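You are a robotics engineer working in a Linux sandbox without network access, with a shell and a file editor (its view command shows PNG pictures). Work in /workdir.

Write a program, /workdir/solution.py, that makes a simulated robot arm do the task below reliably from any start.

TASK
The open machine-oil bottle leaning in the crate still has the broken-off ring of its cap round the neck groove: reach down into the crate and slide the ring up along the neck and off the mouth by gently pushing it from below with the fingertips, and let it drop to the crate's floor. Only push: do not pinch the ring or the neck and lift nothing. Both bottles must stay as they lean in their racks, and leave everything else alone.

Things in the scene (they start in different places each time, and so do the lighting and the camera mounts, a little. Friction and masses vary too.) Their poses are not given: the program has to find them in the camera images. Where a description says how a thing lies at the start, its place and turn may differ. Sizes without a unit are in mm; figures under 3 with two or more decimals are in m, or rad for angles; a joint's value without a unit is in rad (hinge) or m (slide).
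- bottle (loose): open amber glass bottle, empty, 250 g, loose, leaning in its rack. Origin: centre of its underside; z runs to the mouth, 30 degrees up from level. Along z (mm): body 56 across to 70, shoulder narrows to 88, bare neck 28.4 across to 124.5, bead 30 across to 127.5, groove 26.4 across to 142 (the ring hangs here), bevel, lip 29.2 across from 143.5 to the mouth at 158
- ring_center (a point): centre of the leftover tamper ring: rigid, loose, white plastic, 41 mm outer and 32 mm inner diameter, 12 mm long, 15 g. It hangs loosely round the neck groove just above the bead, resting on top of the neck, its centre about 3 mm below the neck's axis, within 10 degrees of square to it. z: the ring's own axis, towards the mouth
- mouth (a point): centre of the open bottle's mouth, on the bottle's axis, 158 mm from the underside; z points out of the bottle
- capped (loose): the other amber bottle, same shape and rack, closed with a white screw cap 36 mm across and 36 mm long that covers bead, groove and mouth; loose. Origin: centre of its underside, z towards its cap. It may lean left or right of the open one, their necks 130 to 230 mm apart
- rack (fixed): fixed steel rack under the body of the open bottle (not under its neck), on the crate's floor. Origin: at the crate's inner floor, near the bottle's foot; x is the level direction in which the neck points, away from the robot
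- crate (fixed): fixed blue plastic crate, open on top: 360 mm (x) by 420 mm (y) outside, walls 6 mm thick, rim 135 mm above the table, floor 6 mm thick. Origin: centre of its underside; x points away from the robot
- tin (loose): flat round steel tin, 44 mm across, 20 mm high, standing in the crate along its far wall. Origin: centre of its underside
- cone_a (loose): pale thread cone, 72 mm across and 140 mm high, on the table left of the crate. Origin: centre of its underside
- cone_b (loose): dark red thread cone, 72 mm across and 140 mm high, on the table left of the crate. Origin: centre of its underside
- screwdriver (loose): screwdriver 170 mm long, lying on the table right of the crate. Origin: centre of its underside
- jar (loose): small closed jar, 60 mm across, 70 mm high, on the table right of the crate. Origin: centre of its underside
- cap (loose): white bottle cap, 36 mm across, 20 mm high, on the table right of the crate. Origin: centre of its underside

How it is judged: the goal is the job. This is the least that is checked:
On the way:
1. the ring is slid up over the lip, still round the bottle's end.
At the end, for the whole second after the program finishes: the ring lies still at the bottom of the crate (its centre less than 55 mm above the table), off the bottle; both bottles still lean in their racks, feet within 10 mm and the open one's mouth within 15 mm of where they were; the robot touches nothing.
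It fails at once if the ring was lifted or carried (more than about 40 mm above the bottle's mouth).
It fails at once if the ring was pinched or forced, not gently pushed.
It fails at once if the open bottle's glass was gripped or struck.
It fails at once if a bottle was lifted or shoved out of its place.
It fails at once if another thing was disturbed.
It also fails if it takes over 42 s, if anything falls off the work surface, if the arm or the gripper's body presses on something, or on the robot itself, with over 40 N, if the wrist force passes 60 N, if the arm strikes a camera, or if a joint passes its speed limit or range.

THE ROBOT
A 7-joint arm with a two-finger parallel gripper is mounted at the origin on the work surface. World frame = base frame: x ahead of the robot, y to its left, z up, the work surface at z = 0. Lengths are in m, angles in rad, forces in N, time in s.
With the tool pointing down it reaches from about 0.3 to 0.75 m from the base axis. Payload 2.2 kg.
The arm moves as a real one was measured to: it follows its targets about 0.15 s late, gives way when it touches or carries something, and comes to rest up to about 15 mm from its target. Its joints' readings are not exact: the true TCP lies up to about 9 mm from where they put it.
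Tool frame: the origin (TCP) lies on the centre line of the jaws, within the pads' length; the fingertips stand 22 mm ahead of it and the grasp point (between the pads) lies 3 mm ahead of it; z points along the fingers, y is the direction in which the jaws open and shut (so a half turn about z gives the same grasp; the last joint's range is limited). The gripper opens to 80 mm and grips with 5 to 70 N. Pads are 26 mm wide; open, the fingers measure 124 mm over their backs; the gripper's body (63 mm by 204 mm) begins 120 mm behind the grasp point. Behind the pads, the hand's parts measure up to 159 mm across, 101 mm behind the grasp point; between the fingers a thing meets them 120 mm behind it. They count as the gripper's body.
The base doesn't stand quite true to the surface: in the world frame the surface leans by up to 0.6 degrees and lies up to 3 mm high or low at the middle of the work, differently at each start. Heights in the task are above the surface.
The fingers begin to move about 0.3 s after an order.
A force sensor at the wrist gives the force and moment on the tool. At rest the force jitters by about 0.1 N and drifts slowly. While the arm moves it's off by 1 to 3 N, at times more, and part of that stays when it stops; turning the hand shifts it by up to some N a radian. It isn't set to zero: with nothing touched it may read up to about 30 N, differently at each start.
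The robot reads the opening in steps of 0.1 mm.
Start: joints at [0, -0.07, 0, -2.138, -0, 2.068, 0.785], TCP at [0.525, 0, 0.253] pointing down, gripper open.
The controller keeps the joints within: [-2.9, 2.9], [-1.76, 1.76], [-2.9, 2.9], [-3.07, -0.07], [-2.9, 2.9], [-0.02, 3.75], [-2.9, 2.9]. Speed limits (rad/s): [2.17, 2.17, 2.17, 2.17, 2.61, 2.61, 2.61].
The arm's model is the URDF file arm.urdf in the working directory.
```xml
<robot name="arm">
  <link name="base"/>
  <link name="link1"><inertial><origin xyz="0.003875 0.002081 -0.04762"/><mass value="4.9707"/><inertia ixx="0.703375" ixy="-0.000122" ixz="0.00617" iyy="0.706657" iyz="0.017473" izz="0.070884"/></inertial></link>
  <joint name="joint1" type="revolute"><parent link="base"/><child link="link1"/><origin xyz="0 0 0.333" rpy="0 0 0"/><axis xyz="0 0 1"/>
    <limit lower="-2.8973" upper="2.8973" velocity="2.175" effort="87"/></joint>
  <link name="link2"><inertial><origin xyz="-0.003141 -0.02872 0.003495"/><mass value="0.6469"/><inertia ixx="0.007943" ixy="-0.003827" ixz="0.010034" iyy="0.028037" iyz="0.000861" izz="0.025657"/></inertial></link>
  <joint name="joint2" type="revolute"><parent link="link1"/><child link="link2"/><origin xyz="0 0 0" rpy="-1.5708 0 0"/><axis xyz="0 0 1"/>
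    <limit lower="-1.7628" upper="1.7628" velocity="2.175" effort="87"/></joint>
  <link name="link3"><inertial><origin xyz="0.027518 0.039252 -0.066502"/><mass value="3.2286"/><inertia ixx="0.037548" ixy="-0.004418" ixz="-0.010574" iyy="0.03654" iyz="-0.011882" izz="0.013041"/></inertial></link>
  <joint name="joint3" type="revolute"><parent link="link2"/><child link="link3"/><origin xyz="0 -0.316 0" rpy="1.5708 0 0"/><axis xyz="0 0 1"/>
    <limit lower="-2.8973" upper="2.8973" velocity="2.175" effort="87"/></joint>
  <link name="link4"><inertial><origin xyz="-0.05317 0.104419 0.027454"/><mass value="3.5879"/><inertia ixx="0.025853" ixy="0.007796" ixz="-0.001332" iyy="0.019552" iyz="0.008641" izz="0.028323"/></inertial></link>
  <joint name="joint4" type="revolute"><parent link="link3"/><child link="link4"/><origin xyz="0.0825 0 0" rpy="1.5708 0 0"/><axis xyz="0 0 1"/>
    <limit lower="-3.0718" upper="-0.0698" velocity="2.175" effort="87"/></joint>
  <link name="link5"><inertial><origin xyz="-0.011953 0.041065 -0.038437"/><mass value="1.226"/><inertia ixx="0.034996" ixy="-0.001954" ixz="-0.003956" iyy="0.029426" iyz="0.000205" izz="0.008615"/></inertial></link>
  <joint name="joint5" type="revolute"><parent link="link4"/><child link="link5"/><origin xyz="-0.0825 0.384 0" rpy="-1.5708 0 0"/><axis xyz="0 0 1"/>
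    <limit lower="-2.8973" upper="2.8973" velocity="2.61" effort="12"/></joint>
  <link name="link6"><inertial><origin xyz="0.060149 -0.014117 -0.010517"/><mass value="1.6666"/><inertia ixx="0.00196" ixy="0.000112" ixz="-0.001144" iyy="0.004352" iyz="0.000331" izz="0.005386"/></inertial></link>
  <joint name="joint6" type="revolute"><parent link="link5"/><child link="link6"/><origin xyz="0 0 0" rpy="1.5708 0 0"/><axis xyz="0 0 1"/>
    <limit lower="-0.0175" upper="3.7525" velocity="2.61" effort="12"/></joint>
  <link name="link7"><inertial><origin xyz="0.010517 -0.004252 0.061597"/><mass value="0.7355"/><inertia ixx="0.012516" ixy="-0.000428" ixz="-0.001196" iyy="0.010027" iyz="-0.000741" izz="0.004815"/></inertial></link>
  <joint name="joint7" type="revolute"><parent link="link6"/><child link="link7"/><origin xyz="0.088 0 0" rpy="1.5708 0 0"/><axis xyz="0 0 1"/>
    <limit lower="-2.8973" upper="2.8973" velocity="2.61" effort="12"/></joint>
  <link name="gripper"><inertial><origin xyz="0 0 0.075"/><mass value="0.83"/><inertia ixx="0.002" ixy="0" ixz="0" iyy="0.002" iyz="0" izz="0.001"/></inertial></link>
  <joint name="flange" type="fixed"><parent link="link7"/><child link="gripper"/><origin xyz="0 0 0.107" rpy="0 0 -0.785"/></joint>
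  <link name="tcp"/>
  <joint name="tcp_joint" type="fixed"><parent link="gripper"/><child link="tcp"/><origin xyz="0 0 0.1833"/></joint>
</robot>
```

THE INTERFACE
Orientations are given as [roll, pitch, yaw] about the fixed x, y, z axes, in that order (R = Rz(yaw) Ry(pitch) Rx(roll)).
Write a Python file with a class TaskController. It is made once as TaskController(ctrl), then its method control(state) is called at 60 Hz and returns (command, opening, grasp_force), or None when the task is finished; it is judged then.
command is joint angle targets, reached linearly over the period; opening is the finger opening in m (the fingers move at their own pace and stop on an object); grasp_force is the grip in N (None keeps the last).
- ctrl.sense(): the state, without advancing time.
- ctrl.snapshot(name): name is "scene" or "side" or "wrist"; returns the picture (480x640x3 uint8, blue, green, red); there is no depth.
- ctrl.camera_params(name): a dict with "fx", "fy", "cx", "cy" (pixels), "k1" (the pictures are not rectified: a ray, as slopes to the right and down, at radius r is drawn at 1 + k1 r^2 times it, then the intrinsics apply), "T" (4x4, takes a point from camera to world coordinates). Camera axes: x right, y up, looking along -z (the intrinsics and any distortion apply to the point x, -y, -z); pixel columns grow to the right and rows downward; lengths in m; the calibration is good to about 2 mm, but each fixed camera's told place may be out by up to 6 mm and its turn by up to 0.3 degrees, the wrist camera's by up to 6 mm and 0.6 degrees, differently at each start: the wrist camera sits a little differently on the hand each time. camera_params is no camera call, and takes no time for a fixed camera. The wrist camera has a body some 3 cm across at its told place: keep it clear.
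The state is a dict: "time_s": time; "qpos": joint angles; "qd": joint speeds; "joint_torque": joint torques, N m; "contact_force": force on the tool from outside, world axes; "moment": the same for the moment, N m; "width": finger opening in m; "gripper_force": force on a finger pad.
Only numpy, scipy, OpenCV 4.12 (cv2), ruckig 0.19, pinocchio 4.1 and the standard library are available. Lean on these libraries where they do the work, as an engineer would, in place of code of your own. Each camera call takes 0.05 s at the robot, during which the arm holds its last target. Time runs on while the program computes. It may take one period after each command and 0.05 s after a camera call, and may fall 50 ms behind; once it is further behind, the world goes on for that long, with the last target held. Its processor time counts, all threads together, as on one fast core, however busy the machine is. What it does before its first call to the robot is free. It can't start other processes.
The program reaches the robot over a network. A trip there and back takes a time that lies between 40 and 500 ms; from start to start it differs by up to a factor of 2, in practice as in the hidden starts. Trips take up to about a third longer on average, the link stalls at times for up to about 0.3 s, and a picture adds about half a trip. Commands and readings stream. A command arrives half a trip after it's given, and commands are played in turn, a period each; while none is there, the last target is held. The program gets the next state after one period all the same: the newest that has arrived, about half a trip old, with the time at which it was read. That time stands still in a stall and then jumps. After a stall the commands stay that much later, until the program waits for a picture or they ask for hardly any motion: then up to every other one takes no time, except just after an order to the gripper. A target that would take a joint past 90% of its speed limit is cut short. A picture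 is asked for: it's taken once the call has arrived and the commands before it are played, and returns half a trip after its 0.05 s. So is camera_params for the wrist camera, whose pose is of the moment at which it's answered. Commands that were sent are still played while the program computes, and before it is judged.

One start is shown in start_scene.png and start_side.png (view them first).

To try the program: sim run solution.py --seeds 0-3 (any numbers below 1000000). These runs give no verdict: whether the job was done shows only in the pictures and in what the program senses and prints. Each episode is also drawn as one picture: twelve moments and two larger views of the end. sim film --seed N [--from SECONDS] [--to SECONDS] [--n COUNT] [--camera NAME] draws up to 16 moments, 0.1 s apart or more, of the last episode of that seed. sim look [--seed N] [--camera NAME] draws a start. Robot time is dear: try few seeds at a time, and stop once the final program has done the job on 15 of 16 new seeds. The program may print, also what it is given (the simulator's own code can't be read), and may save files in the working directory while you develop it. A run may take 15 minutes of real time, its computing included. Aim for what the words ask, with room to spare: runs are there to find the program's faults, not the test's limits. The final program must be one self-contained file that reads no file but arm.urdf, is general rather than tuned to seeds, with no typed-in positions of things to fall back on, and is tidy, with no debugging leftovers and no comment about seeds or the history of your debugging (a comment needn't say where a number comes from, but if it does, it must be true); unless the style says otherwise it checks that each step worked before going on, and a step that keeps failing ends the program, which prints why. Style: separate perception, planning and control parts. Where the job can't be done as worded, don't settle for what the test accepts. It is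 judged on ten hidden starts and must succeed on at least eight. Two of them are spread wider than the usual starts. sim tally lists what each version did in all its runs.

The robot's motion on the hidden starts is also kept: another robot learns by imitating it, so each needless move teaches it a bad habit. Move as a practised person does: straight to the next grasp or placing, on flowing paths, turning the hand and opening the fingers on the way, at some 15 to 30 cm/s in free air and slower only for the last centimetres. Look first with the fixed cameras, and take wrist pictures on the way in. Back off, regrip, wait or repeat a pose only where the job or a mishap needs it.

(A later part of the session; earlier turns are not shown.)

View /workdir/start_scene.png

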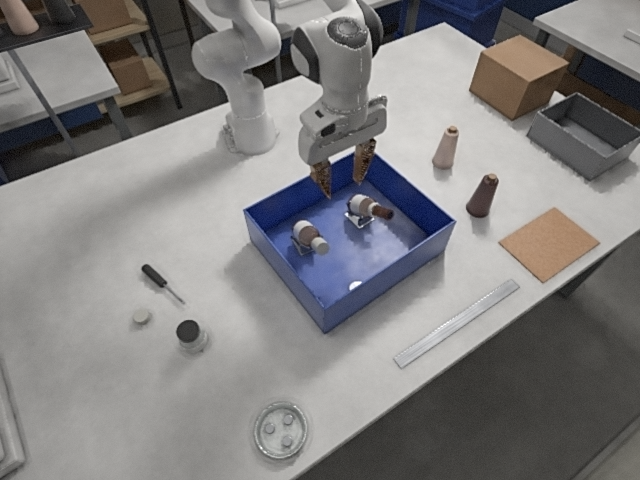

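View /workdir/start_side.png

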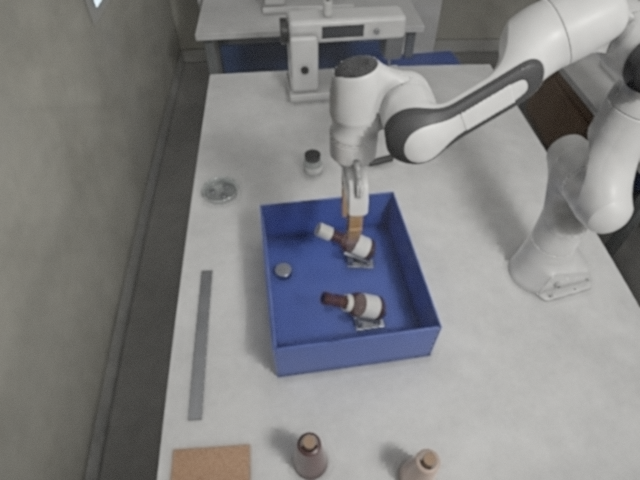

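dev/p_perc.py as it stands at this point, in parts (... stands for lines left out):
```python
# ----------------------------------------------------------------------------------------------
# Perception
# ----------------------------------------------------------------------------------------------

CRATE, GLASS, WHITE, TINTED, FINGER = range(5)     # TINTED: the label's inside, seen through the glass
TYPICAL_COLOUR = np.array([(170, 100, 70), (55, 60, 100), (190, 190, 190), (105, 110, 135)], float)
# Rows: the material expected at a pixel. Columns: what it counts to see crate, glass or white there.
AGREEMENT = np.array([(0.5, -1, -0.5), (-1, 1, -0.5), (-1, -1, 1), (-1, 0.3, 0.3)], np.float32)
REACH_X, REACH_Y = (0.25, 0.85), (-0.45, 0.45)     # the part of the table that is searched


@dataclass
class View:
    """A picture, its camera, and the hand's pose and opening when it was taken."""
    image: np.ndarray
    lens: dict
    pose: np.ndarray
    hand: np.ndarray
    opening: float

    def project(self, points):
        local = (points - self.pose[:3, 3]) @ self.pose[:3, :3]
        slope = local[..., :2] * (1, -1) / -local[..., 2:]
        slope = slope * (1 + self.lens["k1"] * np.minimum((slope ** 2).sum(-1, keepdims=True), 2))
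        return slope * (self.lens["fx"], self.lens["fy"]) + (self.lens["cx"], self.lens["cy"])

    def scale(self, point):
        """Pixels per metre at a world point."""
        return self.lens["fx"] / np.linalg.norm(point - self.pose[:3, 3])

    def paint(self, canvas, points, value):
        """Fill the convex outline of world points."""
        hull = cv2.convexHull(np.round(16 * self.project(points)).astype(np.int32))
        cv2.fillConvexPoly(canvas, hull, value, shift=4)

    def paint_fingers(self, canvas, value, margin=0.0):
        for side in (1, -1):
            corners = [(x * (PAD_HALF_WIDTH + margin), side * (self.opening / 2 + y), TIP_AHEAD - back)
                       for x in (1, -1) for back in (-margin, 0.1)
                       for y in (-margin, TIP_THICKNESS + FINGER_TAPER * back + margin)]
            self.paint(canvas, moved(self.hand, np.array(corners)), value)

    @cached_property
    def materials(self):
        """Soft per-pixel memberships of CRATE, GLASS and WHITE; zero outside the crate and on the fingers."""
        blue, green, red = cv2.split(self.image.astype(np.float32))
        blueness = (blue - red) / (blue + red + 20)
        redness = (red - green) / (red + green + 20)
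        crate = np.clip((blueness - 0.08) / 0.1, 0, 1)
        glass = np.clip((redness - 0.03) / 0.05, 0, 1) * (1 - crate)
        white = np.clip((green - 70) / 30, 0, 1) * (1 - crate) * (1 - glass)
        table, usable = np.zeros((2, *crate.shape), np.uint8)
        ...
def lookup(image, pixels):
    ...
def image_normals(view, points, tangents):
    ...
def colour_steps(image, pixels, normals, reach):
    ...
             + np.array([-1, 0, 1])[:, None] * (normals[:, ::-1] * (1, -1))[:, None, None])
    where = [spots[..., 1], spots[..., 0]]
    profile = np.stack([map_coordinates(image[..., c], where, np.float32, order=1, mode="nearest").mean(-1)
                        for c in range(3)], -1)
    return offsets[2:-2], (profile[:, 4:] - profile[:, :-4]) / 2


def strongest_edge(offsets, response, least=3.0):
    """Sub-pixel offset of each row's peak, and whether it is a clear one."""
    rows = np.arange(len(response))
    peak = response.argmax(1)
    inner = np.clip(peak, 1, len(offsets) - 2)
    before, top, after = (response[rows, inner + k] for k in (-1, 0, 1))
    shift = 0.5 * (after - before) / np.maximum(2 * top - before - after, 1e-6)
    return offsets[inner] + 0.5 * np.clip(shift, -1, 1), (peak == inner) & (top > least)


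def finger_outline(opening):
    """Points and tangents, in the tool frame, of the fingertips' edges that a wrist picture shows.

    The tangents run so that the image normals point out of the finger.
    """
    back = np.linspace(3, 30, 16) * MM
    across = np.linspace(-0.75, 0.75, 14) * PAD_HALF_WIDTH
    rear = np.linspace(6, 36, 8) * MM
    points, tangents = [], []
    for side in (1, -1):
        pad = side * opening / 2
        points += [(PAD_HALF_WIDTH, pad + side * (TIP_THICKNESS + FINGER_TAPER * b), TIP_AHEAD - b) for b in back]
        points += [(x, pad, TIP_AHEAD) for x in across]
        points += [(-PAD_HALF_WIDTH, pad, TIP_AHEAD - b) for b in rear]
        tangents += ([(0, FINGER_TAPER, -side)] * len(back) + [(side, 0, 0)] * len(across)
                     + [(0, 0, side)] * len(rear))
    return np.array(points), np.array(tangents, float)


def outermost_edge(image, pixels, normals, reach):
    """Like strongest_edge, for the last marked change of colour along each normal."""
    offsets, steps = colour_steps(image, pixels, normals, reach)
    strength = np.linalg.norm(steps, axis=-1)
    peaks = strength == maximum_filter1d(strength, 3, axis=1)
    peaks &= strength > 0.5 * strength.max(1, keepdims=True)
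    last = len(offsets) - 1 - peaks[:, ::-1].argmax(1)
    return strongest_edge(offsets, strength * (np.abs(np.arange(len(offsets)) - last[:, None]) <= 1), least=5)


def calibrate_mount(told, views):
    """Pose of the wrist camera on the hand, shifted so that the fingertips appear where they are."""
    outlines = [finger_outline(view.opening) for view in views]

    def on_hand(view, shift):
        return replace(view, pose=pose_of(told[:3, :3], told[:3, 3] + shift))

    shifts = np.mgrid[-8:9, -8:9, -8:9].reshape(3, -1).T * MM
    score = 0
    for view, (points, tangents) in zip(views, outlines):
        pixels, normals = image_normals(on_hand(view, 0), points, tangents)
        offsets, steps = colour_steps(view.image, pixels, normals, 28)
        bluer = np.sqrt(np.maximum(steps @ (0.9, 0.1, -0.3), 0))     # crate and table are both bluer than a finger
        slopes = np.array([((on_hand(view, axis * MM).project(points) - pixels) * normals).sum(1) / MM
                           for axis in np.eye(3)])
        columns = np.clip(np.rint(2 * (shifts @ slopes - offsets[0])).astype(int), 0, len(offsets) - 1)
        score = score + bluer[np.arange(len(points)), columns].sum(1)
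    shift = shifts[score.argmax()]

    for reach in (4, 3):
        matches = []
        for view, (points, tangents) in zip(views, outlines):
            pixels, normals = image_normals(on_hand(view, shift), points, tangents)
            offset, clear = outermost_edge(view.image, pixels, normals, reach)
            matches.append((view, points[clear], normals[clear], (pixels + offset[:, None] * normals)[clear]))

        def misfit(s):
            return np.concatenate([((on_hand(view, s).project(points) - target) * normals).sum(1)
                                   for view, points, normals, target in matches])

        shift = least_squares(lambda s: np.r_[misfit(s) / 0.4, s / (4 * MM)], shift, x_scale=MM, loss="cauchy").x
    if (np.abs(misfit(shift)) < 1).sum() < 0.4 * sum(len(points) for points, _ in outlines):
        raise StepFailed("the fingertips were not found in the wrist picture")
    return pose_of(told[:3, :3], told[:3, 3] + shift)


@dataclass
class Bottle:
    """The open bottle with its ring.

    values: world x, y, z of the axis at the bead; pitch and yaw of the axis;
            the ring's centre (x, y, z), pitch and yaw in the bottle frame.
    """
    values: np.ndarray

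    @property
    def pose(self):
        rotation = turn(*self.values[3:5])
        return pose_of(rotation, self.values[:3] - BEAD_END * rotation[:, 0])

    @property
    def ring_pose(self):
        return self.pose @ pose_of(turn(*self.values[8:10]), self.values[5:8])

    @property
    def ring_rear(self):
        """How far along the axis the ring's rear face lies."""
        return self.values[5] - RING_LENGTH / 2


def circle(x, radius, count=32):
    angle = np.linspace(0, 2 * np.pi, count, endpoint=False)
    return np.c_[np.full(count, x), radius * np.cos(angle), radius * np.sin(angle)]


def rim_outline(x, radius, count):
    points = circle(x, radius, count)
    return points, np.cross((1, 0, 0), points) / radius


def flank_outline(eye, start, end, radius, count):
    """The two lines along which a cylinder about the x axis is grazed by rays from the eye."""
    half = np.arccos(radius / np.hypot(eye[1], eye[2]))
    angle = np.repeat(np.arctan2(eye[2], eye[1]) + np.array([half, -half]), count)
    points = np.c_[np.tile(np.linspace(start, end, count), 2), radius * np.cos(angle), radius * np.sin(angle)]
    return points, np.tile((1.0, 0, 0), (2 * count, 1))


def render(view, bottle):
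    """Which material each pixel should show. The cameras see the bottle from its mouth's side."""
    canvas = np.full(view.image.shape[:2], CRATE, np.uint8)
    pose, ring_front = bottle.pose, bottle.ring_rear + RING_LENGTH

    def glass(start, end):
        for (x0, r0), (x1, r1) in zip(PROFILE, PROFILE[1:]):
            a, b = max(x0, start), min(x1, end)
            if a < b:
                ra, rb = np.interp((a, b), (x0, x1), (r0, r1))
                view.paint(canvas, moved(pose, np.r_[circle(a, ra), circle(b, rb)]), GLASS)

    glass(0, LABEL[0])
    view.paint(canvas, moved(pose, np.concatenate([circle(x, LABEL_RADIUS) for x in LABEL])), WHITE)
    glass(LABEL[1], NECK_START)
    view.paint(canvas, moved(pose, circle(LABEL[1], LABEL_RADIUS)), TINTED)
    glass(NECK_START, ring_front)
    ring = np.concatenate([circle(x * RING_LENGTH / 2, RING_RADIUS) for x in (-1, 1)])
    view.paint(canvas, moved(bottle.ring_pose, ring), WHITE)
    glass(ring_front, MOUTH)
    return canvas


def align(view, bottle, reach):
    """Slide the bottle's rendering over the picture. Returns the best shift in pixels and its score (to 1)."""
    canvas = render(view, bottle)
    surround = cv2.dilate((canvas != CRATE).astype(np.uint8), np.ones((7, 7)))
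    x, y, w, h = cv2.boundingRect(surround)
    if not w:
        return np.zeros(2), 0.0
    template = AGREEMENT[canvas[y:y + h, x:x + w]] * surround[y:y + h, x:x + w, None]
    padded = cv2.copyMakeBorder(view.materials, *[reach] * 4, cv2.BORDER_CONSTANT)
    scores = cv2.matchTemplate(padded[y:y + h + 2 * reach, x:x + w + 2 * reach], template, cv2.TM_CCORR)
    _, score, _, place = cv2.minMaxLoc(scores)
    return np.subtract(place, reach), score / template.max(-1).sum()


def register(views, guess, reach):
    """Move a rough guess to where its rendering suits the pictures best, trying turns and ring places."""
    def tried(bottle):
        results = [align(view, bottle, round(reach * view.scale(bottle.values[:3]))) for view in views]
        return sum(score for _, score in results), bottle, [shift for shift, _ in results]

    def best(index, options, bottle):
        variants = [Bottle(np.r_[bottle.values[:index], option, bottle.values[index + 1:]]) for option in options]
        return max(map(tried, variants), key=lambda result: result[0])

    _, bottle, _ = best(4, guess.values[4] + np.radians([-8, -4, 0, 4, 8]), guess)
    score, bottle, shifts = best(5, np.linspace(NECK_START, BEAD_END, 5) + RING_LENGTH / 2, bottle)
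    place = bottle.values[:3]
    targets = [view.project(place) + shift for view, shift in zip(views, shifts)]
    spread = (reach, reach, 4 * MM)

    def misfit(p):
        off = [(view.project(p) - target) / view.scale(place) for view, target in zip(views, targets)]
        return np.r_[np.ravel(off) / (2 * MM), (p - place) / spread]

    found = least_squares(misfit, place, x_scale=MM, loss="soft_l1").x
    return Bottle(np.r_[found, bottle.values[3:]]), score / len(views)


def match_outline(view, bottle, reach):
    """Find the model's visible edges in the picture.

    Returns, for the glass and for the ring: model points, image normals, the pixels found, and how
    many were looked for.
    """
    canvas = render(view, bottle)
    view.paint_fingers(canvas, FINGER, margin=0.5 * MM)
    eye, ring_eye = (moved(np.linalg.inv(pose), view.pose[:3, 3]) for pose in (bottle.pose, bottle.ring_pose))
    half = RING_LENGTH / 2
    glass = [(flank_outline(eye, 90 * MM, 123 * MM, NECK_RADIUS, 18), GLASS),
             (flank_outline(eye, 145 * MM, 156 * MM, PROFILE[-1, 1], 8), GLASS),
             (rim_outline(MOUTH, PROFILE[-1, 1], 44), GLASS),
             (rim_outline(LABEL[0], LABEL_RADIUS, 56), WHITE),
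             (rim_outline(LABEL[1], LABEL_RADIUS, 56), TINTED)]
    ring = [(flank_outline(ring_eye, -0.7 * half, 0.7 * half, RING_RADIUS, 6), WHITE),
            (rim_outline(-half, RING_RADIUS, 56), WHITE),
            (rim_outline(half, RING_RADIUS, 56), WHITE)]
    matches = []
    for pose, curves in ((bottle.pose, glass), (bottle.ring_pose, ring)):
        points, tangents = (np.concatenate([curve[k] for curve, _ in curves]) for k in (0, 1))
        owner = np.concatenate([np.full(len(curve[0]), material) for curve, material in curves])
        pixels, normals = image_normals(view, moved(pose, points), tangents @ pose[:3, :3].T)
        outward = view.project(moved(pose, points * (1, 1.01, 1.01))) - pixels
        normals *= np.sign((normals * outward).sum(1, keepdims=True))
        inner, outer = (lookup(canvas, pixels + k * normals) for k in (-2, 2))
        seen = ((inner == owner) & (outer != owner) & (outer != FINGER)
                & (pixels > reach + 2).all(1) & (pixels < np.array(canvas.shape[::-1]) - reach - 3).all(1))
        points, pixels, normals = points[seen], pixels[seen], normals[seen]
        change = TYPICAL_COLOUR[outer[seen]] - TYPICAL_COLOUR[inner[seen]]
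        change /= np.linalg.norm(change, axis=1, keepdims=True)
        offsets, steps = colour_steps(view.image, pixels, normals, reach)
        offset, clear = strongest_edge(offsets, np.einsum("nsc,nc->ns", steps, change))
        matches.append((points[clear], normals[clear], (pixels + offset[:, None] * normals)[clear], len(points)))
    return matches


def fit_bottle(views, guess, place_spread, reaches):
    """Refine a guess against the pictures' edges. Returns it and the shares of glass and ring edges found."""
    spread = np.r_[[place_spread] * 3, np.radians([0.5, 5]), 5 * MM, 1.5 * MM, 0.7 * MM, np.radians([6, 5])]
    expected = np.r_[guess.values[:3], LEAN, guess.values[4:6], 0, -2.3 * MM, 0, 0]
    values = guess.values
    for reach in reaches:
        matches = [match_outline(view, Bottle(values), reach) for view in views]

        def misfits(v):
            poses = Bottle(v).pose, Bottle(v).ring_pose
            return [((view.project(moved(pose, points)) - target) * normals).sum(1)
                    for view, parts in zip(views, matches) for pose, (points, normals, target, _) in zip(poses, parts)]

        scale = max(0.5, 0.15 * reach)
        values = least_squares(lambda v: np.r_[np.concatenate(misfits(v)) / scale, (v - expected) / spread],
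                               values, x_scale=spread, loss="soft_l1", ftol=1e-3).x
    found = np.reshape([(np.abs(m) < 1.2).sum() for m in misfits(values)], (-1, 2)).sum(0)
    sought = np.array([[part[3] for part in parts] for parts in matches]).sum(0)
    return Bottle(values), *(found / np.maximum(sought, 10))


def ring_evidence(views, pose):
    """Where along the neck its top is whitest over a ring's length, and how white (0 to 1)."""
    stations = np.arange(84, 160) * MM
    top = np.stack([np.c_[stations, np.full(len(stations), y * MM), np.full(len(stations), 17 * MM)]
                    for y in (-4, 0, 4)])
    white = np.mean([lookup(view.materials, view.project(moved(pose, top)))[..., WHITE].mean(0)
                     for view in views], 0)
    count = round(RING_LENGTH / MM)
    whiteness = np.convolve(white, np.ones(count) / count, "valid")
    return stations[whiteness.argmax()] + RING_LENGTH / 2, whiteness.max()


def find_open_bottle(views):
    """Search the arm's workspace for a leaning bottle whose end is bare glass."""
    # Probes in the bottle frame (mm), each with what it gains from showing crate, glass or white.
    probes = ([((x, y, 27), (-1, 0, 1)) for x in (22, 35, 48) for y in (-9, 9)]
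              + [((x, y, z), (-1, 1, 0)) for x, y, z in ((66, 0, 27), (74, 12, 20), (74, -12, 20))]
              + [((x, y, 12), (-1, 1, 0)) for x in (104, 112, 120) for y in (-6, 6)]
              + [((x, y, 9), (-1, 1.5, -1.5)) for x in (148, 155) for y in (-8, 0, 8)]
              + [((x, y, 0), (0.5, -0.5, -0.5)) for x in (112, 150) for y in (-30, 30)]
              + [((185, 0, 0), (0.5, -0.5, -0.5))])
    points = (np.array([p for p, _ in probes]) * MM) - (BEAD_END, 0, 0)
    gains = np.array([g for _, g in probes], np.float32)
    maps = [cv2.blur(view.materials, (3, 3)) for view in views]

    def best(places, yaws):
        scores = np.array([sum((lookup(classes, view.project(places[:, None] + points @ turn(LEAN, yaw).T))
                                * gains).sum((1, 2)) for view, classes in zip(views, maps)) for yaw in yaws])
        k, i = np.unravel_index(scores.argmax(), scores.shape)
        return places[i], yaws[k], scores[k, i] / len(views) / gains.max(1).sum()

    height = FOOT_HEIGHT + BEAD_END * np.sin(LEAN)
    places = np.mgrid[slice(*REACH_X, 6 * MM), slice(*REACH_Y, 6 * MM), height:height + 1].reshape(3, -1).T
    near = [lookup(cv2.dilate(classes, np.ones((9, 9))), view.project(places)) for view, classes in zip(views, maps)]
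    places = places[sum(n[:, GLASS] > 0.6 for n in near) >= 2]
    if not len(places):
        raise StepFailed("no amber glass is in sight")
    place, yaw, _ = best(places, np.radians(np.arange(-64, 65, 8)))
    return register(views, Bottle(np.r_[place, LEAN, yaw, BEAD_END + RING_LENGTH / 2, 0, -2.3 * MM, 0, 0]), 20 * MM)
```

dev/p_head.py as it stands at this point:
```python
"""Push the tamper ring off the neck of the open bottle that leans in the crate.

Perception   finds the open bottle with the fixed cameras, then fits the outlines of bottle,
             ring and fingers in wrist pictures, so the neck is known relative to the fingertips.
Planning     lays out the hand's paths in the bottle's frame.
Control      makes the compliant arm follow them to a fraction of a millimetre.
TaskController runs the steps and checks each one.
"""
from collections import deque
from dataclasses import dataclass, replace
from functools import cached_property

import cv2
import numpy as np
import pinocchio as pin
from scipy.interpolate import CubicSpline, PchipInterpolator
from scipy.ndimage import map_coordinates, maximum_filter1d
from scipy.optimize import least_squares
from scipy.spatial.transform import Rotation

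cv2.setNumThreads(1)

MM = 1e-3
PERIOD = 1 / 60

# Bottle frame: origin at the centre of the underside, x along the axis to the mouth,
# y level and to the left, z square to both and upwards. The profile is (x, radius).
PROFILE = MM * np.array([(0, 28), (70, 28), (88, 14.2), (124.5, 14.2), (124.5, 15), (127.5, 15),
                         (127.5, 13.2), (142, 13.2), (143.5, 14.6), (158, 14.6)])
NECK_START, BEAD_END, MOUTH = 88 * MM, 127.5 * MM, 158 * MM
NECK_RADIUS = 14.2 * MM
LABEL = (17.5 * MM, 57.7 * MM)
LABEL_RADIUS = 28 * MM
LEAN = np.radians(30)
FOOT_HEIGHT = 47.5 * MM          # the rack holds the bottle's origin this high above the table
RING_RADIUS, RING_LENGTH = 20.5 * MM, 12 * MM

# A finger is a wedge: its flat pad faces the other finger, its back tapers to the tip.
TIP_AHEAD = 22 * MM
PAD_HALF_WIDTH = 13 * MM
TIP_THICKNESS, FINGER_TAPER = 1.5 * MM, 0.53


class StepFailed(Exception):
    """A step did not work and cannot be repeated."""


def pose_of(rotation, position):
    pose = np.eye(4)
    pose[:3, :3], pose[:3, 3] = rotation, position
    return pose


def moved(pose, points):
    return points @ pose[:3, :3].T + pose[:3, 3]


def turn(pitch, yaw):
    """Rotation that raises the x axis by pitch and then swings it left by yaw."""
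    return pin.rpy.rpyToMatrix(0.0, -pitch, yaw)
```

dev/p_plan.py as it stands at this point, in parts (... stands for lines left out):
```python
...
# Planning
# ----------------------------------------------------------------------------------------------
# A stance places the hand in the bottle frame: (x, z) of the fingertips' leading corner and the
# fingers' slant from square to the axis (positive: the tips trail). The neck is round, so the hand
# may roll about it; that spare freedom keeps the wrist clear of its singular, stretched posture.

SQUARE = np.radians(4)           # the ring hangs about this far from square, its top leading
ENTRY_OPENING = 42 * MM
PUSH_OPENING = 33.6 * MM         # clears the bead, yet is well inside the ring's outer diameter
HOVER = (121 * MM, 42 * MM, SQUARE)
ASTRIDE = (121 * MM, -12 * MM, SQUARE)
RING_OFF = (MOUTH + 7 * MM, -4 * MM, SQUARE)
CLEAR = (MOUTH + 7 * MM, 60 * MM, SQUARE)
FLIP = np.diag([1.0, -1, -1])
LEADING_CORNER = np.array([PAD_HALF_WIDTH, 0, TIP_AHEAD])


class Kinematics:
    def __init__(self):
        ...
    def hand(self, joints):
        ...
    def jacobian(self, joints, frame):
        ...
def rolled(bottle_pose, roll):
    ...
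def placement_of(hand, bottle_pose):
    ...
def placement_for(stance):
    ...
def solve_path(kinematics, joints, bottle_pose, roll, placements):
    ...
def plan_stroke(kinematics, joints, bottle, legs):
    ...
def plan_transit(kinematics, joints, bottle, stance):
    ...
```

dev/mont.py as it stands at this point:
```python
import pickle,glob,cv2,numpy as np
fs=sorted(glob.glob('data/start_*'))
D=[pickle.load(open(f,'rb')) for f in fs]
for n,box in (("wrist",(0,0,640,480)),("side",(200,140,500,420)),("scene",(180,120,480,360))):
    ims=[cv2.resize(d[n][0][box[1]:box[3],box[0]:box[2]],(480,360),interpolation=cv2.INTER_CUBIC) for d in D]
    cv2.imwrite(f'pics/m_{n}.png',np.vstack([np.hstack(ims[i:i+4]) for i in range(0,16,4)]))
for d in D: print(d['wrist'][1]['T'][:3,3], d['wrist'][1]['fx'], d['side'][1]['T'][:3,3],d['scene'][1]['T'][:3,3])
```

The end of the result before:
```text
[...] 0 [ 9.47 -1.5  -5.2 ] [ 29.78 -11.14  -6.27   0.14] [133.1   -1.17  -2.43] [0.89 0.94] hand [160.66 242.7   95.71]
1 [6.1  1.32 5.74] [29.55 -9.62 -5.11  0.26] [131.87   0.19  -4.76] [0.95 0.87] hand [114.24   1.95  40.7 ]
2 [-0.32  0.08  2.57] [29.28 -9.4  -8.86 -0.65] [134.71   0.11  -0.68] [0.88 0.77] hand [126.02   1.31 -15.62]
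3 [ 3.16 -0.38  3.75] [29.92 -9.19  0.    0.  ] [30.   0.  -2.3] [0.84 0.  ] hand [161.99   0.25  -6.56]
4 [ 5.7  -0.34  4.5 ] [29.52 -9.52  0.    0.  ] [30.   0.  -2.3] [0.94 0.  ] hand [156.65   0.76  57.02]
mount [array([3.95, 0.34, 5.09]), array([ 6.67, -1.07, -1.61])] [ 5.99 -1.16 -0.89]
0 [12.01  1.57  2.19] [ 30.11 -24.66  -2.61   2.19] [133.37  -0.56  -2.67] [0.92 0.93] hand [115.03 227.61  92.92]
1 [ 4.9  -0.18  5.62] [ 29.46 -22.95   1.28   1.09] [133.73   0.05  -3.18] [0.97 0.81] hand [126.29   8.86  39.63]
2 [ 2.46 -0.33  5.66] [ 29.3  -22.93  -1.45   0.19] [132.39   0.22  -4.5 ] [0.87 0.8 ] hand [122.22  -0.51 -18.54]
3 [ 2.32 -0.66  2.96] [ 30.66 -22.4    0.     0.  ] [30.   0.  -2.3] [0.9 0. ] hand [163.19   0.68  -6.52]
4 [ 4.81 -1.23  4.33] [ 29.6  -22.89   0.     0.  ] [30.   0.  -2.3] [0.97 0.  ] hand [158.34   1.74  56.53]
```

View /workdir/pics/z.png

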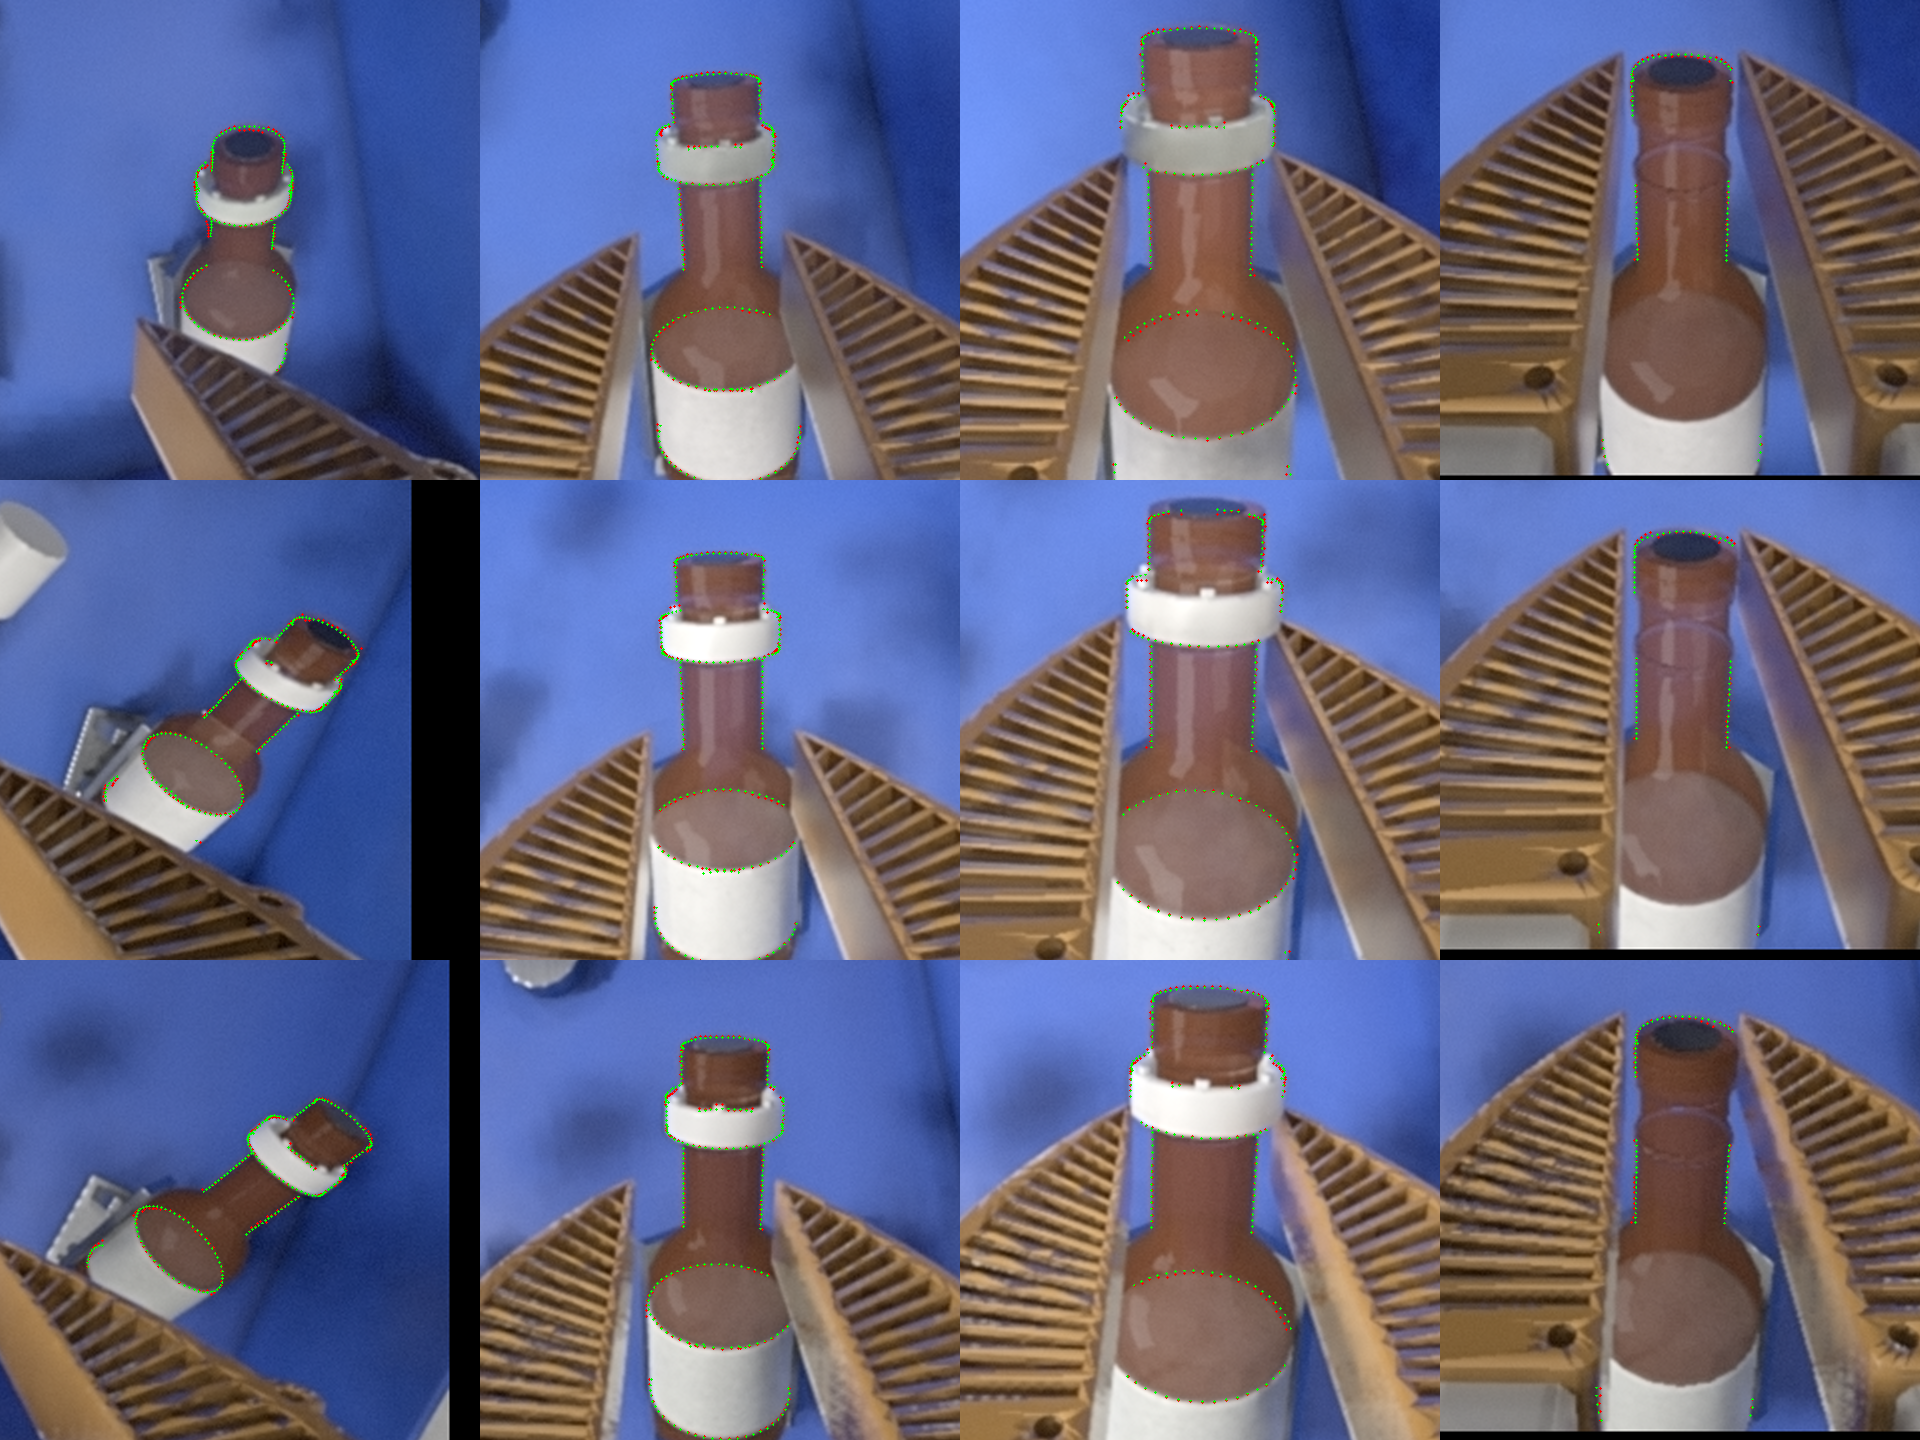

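```bash
cd /workdir; python3 - <<'E'
s=open('dev/p_perc.py').read()
# one edge picker for everything
a=s.index('def strongest_edge'); b=s.index('def finger_outline')
s=s[:a]+'''def outermost_edge(offsets, response, least):
    """Sub-pixel offset of the last marked peak in each row, and whether it is a clear one."""
    rows = np.arange(len(response))
    marked = (response == maximum_filter1d(response, 3, axis=1)) & (response > 0.5 * response.max(1, keepdims=True))
    peak = len(offsets) - 1 - marked[:, ::-1].argmax(1)
    inner = np.clip(peak, 1, len(offsets) - 2)
    before, top, after = (response[rows, inner + k] for k in (-1, 0, 1))
    shift = 0.5 * (after - before) / np.maximum(2 * top - before - after, 1e-6)
    return offsets[inner] + 0.5 * np.clip(shift, -1, 1), (peak == inner) & (top > least)


'''+s[b:]
a=s.index('def outermost_edge(image'); b=s.index('def calibrate_mount'); s=s[:a]+s[b:]
s=s.replace('''            offset, clear = outermost_edge(view.image, pixels, normals, reach)
''','''            offsets, steps = colour_steps(view.image, pixels, normals, reach)
            offset, clear = outermost_edge(offsets, np.linalg.norm(steps, axis=-1), least=5)
''')
s=s.replace('strongest_edge(offsets, np.einsum("nsc,nc->ns", steps, change))','outermost_edge(offsets, np.einsum("nsc,nc->ns", steps, change), least=3)')
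# bottle as named fields
a=s.index('@dataclass\nclass Bottle'); b=s.index('def circle')
s=s[:a]+'''@dataclass
class Bottle:
    """The open bottle with its ring."""
    place: np.ndarray        # the point of the axis at the bead, in the world
    yaw: float
    pitch: float = LEAN
    ring_x: float = BEAD_END + RING_LENGTH / 2     # the ring's centre and turn, in the bottle frame
    ring_y: float = 0.0
    ring_pitch: float = 0.0
    ring_yaw: float = 0.0

    @property
    def values(self):
        return np.r_[self.place, self.yaw, self.pitch, self.ring_x, self.ring_y, self.ring_pitch, self.ring_yaw]

    @classmethod
    def from_values(cls, values):
        return cls(values[:3], *values[3:])

    @property
    def pose(self):
        rotation = turn(self.pitch, self.yaw)
        return pose_of(rotation, self.place - BEAD_END * rotation[:, 0])

    @property
    def ring_rear(self):
        return self.ring_x - RING_LENGTH / 2

    @property
    def ring_pose(self):
        sag = RING_BORE - np.interp(self.ring_x, *PROFILE.T)
        return self.pose @ pose_of(turn(self.ring_pitch, self.ring_yaw), (self.ring_x, self.ring_y, -max(sag, 0)))


'''+s[b:]
a=s.index('def render'); 
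s=s[:a]+'''def render(view, bottle):
    """Which material each pixel should show, and which pixels are the ring's.

    The parts are painted from foot to mouth, as the cameras see the bottle from its mouth's side.
    """
    canvas = np.full(view.image.shape[:2], CRATE, np.uint8)
    pose, ring_front = bottle.pose, bottle.ring_rear + RING_LENGTH

    def glass(start, end):
        for (x0, r0), (x1, r1) in zip(PROFILE, PROFILE[1:]):
            a, b = max(x0, start), min(x1, end)
            if a < b:
                ra, rb = np.interp((a, b), (x0, x1), (r0, r1))
                view.paint(canvas, moved(pose, np.r_[circle(a, ra), circle(b, rb)]), GLASS)

    glass(0, LABEL[0])
    view.paint(canvas, moved(pose, np.concatenate([circle(x, BODY_RADIUS) for x in LABEL])), WHITE)
    glass(LABEL[1], NECK_START)
    view.paint(canvas, moved(pose, circle(LABEL[1], BODY_RADIUS)), TINTED)
    glass(NECK_START, ring_front)
    ring = np.concatenate([circle(x * RING_LENGTH / 2, RING_RADIUS) for x in (-1, 1)])
    view.paint(canvas, moved(bottle.ring_pose, ring), RING)
    glass(ring_front, MOUTH)
    return canvas


def align(view, bottle, reach):
    """Slide the bottle's rendering over the picture. Returns the best shift in pixels and its score (to 1)."""
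    canvas = render(view, bottle)
    surround = cv2.dilate((canvas != CRATE).astype(np.uint8), np.ones((7, 7)))
    x, y, w, h = cv2.boundingRect(surround)
    if not w:
        return np.zeros(2), 0.0
    template = AGREEMENT[canvas[y:y + h, x:x + w]] * surround[y:y + h, x:x + w, None]
    padded = cv2.copyMakeBorder(view.materials, *[reach] * 4, cv2.BORDER_CONSTANT)
    scores = cv2.matchTemplate(padded[y:y + h + 2 * reach, x:x + w + 2 * reach], template, cv2.TM_CCORR)
    _, score, _, place = cv2.minMaxLoc(scores)
    return np.subtract(place, reach), score / template.max(-1).sum()


def register(views, guess, reach, yaws, ring_places):
    """Move a rough guess to where its rendering suits the pictures best, trying turns and ring places."""
    def best(variants):
        results = [[align(view, bottle, round(reach * view.scale(guess.place))) for view in views]
                   for bottle in variants]
        scores = [np.mean([score for _, score in result]) for result in results]
        k = np.argmax(scores)
        return variants[k], [shift for shift, _ in results[k]], scores[k]

    bottle, shifts, score = best([replace(guess, ring_x=x) for x in ring_places])
    if len(yaws):
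        bottle, shifts, score = best([replace(bottle, yaw=guess.yaw + yaw) for yaw in yaws])
    targets = [view.project(guess.place) + shift for view, shift in zip(views, shifts)]

    def misfit(place):
        off = [(view.project(place) - target) / view.scale(guess.place) for view, target in zip(views, targets)]
        return np.r_[np.ravel(off) / (2 * MM), (place - guess.place) / (reach, reach, 4 * MM)]

    return replace(bottle, place=least_squares(misfit, guess.place, x_scale=MM, loss="soft_l1").x), score


def find_ring(view, bottle):
    """Where along the neck the ring is (its centre), or None if the neck is bare."""
    stations = np.arange(NECK_START + RING_LENGTH / 2, MOUTH + RING_LENGTH / 2, 3 * MM)
    gains = []
    for x in stations:
        mask = render(view, replace(bottle, ring_x=x, ring_y=0, ring_pitch=0, ring_yaw=0)) == RING
        gains.append(np.dot(cv2.mean(view.materials, mask.view(np.uint8))[:3], AGREEMENT[RING]))
    return stations[np.argmax(gains)] if max(gains) > -0.1 else None


def match_outline(view, bottle, reach):
    """Find the model's visible edges in the picture.

    Returns, for the glass and for the ring: model points, image normals, the pixels found, and how
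    many were looked for.
    """
    canvas = render(view, bottle)
    view.paint_fingers(canvas, FINGER, margin=0.5 * MM)
    eye, ring_eye = (moved(np.linalg.inv(pose), view.pose[:3, 3]) for pose in (bottle.pose, bottle.ring_pose))
    half = RING_LENGTH / 2
    glass = [(flank_outline(eye, 90 * MM, 123 * MM, NECK_RADIUS, 18), GLASS),
             (flank_outline(eye, 145 * MM, 156 * MM, LIP_RADIUS, 8), GLASS),
             (rim_outline(MOUTH, LIP_RADIUS, 44), GLASS),
             (rim_outline(LABEL[0], BODY_RADIUS, 56), WHITE),
             (rim_outline(LABEL[1], BODY_RADIUS, 56), TINTED)]
    ring = [(flank_outline(ring_eye, -0.7 * half, 0.7 * half, RING_RADIUS, 6), RING),
            (rim_outline(-half, RING_RADIUS, 56), RING),
            (rim_outline(half, RING_RADIUS, 56), RING)]
    matches = []
    for pose, curves in ((bottle.pose, glass), (bottle.ring_pose, ring)):
        points, tangents = (np.concatenate([curve[k] for curve, _ in curves]) for k in (0, 1))
        owner = np.concatenate([np.full(len(curve[0]), material) for curve, material in curves])
        pixels, normals = image_normals(view, moved(pose, points), tangents @ pose[:3, :3].T)
        outward = view.project(moved(pose, points * (1, 1.01, 1.01))) - pixels
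        normals *= np.sign((normals * outward).sum(1, keepdims=True))
        inner, outer = (lookup(canvas, pixels + k * normals) for k in (-2, 2))
        change = TYPICAL_COLOUR[outer] - TYPICAL_COLOUR[inner]
        seen = ((inner == owner) & (outer != FINGER) & change.any(1)
                & (pixels > reach + 2).all(1) & (pixels < np.array(canvas.shape[::-1]) - reach - 3).all(1))
        points, pixels, normals, change = points[seen], pixels[seen], normals[seen], change[seen]
        change /= np.linalg.norm(change, axis=1, keepdims=True)
        offsets, steps = colour_steps(view.image, pixels, normals, reach)
        offset, clear = outermost_edge(offsets, np.einsum("nsc,nc->ns", steps, change), least=3)
        matches.append((points[clear], normals[clear], (pixels + offset[:, None] * normals)[clear], len(points)))
    return matches


def fit_bottle(view, guess, doubt, reaches):
    """Refine a guess, good to about doubt, against a picture's edges. Also returns the share of edges found."""
    spread = np.r_[[doubt] * 3, np.radians([3, 0.5]), 3 * MM, 1 * MM, np.radians([5, 4])]
    expected = Bottle(guess.place, guess.yaw, ring_x=guess.ring_x).values
    bottle = guess
    for reach in reaches:
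        matches = match_outline(view, bottle, reach)

        def misfit(values):
            trial = Bottle.from_values(values)
            return np.concatenate([((view.project(moved(pose, points)) - target) * normals).sum(1) for
                                   pose, (points, normals, target, _) in zip((trial.pose, trial.ring_pose), matches)])

        noise = max(0.6, 0.15 * reach)
        bottle = Bottle.from_values(least_squares(lambda v: np.r_[misfit(v) / noise, (v - expected) / spread],
                                                  bottle.values, x_scale=spread, loss="soft_l1", ftol=1e-3).x)
    return bottle, (np.abs(misfit(bottle.values)) < 1.2).sum() / max(sum(match[3] for match in matches), 50)


def measure_bottle(view, guess, doubt):
    """Locate bottle and ring in a close wrist picture, from a guess that is good to about doubt."""
    yaws = np.radians([-9, -6, -3, 0, 3, 6, 9]) if doubt > 4 * MM else ()
    bottle, _ = register([view], guess, 4 * doubt, yaws, {guess.ring_x, *RING_RESTS})
    ring_x = find_ring(view, bottle)
    if ring_x is None:
        raise StepFailed("there is no ring on the bottle's neck")
    bottle, found = fit_bottle(view, replace(bottle, ring_x=ring_x), doubt, (6, 4, 2.5))
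    if found < 0.55:
        raise StepFailed("the wrist picture does not match the open bottle")
    return bottle


def find_open_bottle(views):
    """Search the table for a leaning bottle whose end is bare glass."""
    # Probes in the bottle frame (mm), each with what it counts to see crate, glass or white there.
    probes = ([((x, y, 27), (-1, 0, 1)) for x in (25, 37, 49) for y in (-9, 9)]
              + [((x, y, z), (-1, 1, 0)) for x, y, z in ((66, 0, 27), (74, 12, 20), (74, -12, 20))]
              + [((x, y, 12), (-1, 1, 0)) for x in (104, 112, 120) for y in (-6, 6)]
              + [((x, y, 9), (-1, 1.5, -1.5)) for x in (148, 155) for y in (-8, 0, 8)]
              + [((x, y, 0), (0.5, -0.5, -0.5)) for x in (112, 150) for y in (-30, 30)]
              + [((185, 0, 0), (0.5, -0.5, -0.5))])
    points = np.array([point for point, _ in probes]) * MM - (BEAD_END, 0, 0)
    gains = np.array([gain for _, gain in probes], np.float32)
    maps = [cv2.blur(view.materials, (3, 3)) for view in views]

    height = FOOT_HEIGHT + BEAD_END * np.sin(LEAN)
    places = np.mgrid[slice(*REACH_X, 6 * MM), slice(*REACH_Y, 6 * MM), height:height + 1].reshape(3, -1).T
    near_glass = sum(lookup(cv2.dilate(image[..., GLASS], np.ones((9, 9))), view.project(places)) > 0.6
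                     for view, image in zip(views, maps))
    places = places[near_glass >= min(2, len(views))]
    if not len(places):
        raise StepFailed("no amber glass is in sight")
    yaws = np.radians(np.arange(-64, 65, 8))
    scores = np.array([sum((lookup(image, view.project(places[:, None] + points @ turn(LEAN, yaw).T))
                            * gains).sum((1, 2)) for view, image in zip(views, maps)) for yaw in yaws])
    k, i = np.unravel_index(scores.argmax(), scores.shape)
    bottle, score = register(views, Bottle(places[i], yaws[k]), 20 * MM, np.radians([-8, -4, 0, 4, 8]), RING_RESTS)
    if score < 0.2:
        raise StepFailed("the open bottle was not found")
    return bottle


def ring_on_floor(view, bottle):
    """World position of a white ring lying flat on the crate's floor near the mouth, or None."""
    cell = 2 * MM
    grid = np.moveaxis(np.mgrid[-0.16:0.16:cell, -0.16:0.16:cell, 0:1], 0, -1)[:, :, 0]
    floor = grid + np.r_[moved(bottle.pose, np.array([MOUTH, 0, 0]))[:2], FLOOR_HEIGHT + 0.7 * RING_LENGTH]
    white = lookup(view.materials, view.project(floor))[..., WHITE]
    radius = np.hypot(*np.mgrid[-15:16, -15:16]) * cell
    bore, wall, around = (cv2.filter2D(white, -1, zone / zone.sum()) for zone in (
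        radius < 0.6 * RING_BORE, (radius > RING_BORE) & (radius < RING_RADIUS), np.abs(radius - 27 * MM) < cell))
    score = wall - bore - around
    return floor[np.unravel_index(score.argmax(), score.shape)] if score.max() > 0.45 else None


def something_moved(before, after):
    """Whether a white patch in the crate changed between two pictures from the same place."""
    changed = np.abs(before.materials[..., WHITE] - after.materials[..., WHITE]) > 0.7
    return cv2.erode(changed.view(np.uint8), np.ones((3, 3))).sum() > 8


'''
s=s.replace('''CRATE, GLASS, WHITE, TINTED, FINGER = range(5)     # TINTED: the label's inside, seen through the glass
TYPICAL_COLOUR = np.array([(170, 100, 70), (55, 60, 100), (190, 190, 190), (105, 110, 135)], float)
''','''CRATE, GLASS, WHITE, TINTED, RING, FINGER = range(6)     # TINTED: the label seen through the glass
TYPICAL_COLOUR = np.array([(170, 100, 70), (55, 60, 100), (190, 190, 190), (105, 110, 135), (190, 190, 190),
                           (60, 95, 130)], float)
''').replace("(-1, 0.3, 0.3)], np","(-1, 0.3, 0.3), (-1, -1, 1)], np").replace('"""Which material each pixel should show, and which pixels are the ring\'s.','"""Which material each pixel should show.')
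open('dev/p_perc.py','w').write(s)

s=open('dev/p_head.py').read()
s=s.replace('NECK_RADIUS = 14.2 * MM','BODY_RADIUS, NECK_RADIUS, LIP_RADIUS = 28 * MM, 14.2 * MM, 14.6 * MM').replace('LABEL_RADIUS = 28 * MM\n','')
s=s.replace('RING_RADIUS, RING_LENGTH = 20.5 * MM, 12 * MM','''FLOOR_HEIGHT = 6 * MM
RING_RADIUS, RING_BORE, RING_LENGTH = 20.5 * MM, 16 * MM, 12 * MM
# The ring hangs against the bead or, if it has slipped over that, against the shoulder.
RING_RESTS = (BEAD_END + RING_LENGTH / 2, NECK_START + RING_LENGTH / 2)''').replace('CubicSpline, ','').replace('from scipy.spatial.transform import Rotation\n','')
open('dev/p_head.py','w').write(s)

s=open('dev/p_plan.py').read()
a=s.index('SQUARE ='); b=s.index('FLIP =')
s=s[:a]+'''ENTRY_OPENING = 42 * MM
PUSH_OPENING = 33.6 * MM         # clears the bead, yet is well inside the ring's outer diameter
SCOOP_SLANT = np.radians(50)     # lets the tips' corners into the nook between ring and shoulder
ELBOW_FOLD = -2.95               # the elbow is not folded further than this when choosing a slant
'''+s[b:]
s+='''def square_slant(kinematics, joints, bottle):
    """The slant for pushing: about square to the ring, or as near to that as the elbow allows."""
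    for slant in np.radians([4, 8, 12, 16, 20]):
        try:
            if plan_transit(kinematics, joints, bottle, above_neck(bottle, slant))[-1, 3] > ELBOW_FOLD:
                break
        except StepFailed:
            continue
    return slant


def fits_astride(bottle):
    """Whether the bare neck behind the ring is long enough for the fingers' width."""
    return bottle.ring_rear > NECK_START + 2 * PAD_HALF_WIDTH + 6 * MM


def above_neck(bottle, slant):
    return min(bottle.ring_rear, BEAD_END) - 9 * MM, 42 * MM, slant


def descent_legs(bottle, slant):
    """Line up over the neck, then down on either side of it, behind the ring."""
    x, _, _ = above_neck(bottle, slant)
    return [(0.4, (x, 22 * MM, slant)), (0.55, (x, -13 * MM, slant))]


def push_legs(start, slant):
    """Up the neck from x = start, off the mouth and away. The tips climb a little faster than the
    neck does, so that their friction helps the ring over bead and bevel."""
    lead_in = start + 5 * MM
    end = MOUTH + 6 * MM
    return [(0.65, (lead_in, -12 * MM, slant)),
            ((end - lead_in) / (22 * MM), (end, -3 * MM, slant))], \\
           [(0.35, (end + 7 * MM, 12 * MM, slant)), (0.55, (end + 9 * MM, 60 * MM, slant))]


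def at_rim(x, depth, slant):
    """The stance in which the fingers' leading edges cross the rim of a ring whose rear face is at x,
    with the tips reaching depth past it."""
    rim = np.sqrt(RING_RADIUS ** 2 - (PUSH_OPENING / 2) ** 2) - (RING_BORE - NECK_RADIUS)
    return x - depth * np.sin(slant), rim - depth * np.cos(slant), slant


'''
open('dev/p_plan.py','w').write(s)
E
cat dev/p_head.py dev/p_perc.py dev/p_plan.py dev/p_ctrl.py > dev/lib.py; cat > dev/t6.py <<'E'
import sys; sys.path.insert(0,'dev')
from lib import *
def clear(st,w=PUSH_OPENING):
    x,z,b=st; a,u=np.meshgrid(np.linspace(0,.026,27),np.linspace(0,.04,21)); X=x-a*np.cos(b)+u*np.sin(b); Z=z+a*np.sin(b)+u*np.cos(b); r=np.hypot(Z,w/2)
    xs=np.linspace(0.03,.095,400); rs=np.interp(xs,*PROFILE.T); d=np.hypot(X[...,None]-xs,r[...,None]-rs).min(-1)*np.sign(r-np.interp(X,*PROFILE.T)); return d[X<.092].min()*1e3 if (X<.092).any() else 9
for s,d,b in [(86,3,50),(86,4,50),(86,5,50),(88,3,50),(88,5,50),(86,3,55),(86,5,55),(86,3,45),(92,5,50),(98,7,50),(98,10,50),(102,10,40),(106,13,28),(108,14,28),(109,17,16),(111,21,8),(112,23,4),(113,23,4)]:
    st=at_rim(s*MM,d*MM,np.radians(b)); print(s,d,b,np.round(np.array(st[:2])*1e3,1),'%.2f'%clear(st))
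K=Kinematics(); Q0=np.array([0,-0.07,0,-2.138,0,2.068,0.785])
for x in (.44,.46,.48,.5,.52): print(x,np.degrees(square_slant(K,Q0,Bottle(np.array([x,0,.111]),.2))))
# bottle places in the wrist-only looks
import pickle,glob
d=pickle.load(open(sorted(glob.glob('data/start_*'))[0],'rb')); H=K.hand(d['state']['qpos']); out=[]
for s in range(48):
    v=View(cv2.imread(f'looks/w{s}.png'),d['wrist'][1],d['wrist'][1]['T'],H,.0805); b=find_open_bottle([v]); b=measure_bottle(v,b,6*MM); out.append(np.r_[s,b.place*1e3,np.hypot(*b.place[:2])*1e3,np.degrees(b.yaw),np.degrees(b.yaw-np.arctan2(b.place[1],b.place[0])),b.ring_x*1e3])
np.set_printoptions(suppress=True,precision=0); print(np.array(out))
E
python3 dev/t6.py
```

```text
86 3 50 [83.7  8. ] 0.43
86 4 50 [82.9  7.4] -0.38
86 5 50 [82.2  6.7] -1.17
88 3 50 [85.7  8. ] 1.64
88 5 50 [84.2  6.7] 0.05
86 3 55 [83.5  8.2] 0.77
86 5 55 [81.9  7.1] -0.71
86 3 45 [83.9  7.8] -0.46
92 5 50 [88.2  6.7] 2.48
98 7 50 [92.6  5.4] 3.71
98 10 50 [90.3  3.5] 2.16
102 10 40 [95.6  2.3] 1.35
106 13 28 [99.9 -1.5] -2.20
108 14 28 [101.4  -2.4] -1.64
109 17 16 [104.3  -6.4] -3.20
111 21 8 [108.1 -10.8] -0.84
112 23 4 [110.4 -13. ] 0.37
113 23 4 [111.4 -13. ] 0.98
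0.44 16.0
0.46 12.000000000000002
0.48 8.0
0.5 4.0
0.52 4.0
[[   0.  518. -235.  113.  569.  -12.   13.  132.]
 [   1.  548. -112.  114.  559.   14.   26.  133.]
 [   2.  522. -217.  114.  566.  -25.   -2.  133.]
 [   3.  605. -231.  115.  648.   -5.   16.   93.]
 [   4.  572.   10.  108.  572.  -20.  -21.   93.]
 [   5.  589.  226.  104.  631.  -16.  -37.  132.]
 [   6.  593.   59.  117.  596.   -6.  -12.  134.]
 [   7.  627.   29.  115.  628.   -0.   -3.  133.]
 [   8.  508.  202.  105.  547.    9.  -13.  133.]
 [   9.  537.  119.  110.  550.   21.    9.  133.]
 [  10.  551.  -37.  109.  552.   -3.    1.  134.]
 [  11.  597.   25.  105.  598.  -23.  -25.  133.]
 [  12.  613.    9.  118.  613.  -19.  -19.  132.]
 [  13.  654. -122.  121.  666.  -19.   -8.  134.]
 [  14.  553.   60.  110.  556.   20.   13.  133.]
 [  15.  555.   67.  111.  559.  -18.  -25.  133.]
 [  16.  542. -136.  113.  559.    3.   17.  131.]
 [  17.  633.   23.  118.  634.   -1.   -3.  133.]
 [  18.  577.   53.  115.  579.  -12.  -17.  135.]
 [  19.  526.   55.  110.  528.  -13.  -19.  134.]
 [  20.  590.  -19.  113.  591.   14.   15.  133.]
 [  21.  592.  195.  108.  623.  -20.  -38.  131.]
 [  22.  594.   46.  108.  596.   15.   11.  133.]
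 [  23.  552. -145.  121.  571.  -20.   -5.  133.]
 [  24.  664. -152.  117.  682.   -9.    4.  133.]
 [  25.  603.  -81.  114.  609.    3.   11.  133.]
 [  26.  613.   34.  110.  614.    1.   -2.  133.]
 [  27.  581.  -37.  112.  582.  -12.   -8.  132.]
 [  28.  617.  -29.  115.  618.   -4.   -2.  133.]
 [  29.  526. -149.  117.  547.   -9.    6.  134.]
 [  30.  558.  -24.  105.  559.   -5.   -2.  133.]
 [  31.  624. -161.  119.  645.   -8.    7.  134.]
 [  32.  583.   82.  113.  589.   -1.   -9.  133.]
 [  33.  554. -155.  109.  575.   -8.    8.  132.]
 [  34.  554.  100.  107.  563.   17.    7.  133.]
 [  35.  629.   38.  110.  630.   26.   23.  133.]
 [  36.  656. -153.  116.  673.    6.   19.  133.]
 [  37.  667. -173.  116.  689.   -2.   13.   93.]
 [  38.  662.   57.  116.  665.    6.    1.  133.]
 [  39.  559.  121.  111.  572.  -11.  -23.  133.]
 [  40.  662.  101.  108.  670.  -17.  -26.  133.]
 [  41.  565.  111.  113.  576.   16.    5.  133.]
 [  42.  530. -190.  113.  563.   15.   34.   92.]
 [  43.  586. -254.  120.  639.    7.   30.  133.]
 [  44.  644.  -39.  116.  645.   14.   17.  133.]
 [  45.  535.  160.  105.  559.   15.   -1.  132.]
 [  46.  678. -122.  117.  689.   12.   22.   93.]
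 [  47.  610. -104.  109.  619.   -4.    5.  133.]]
```

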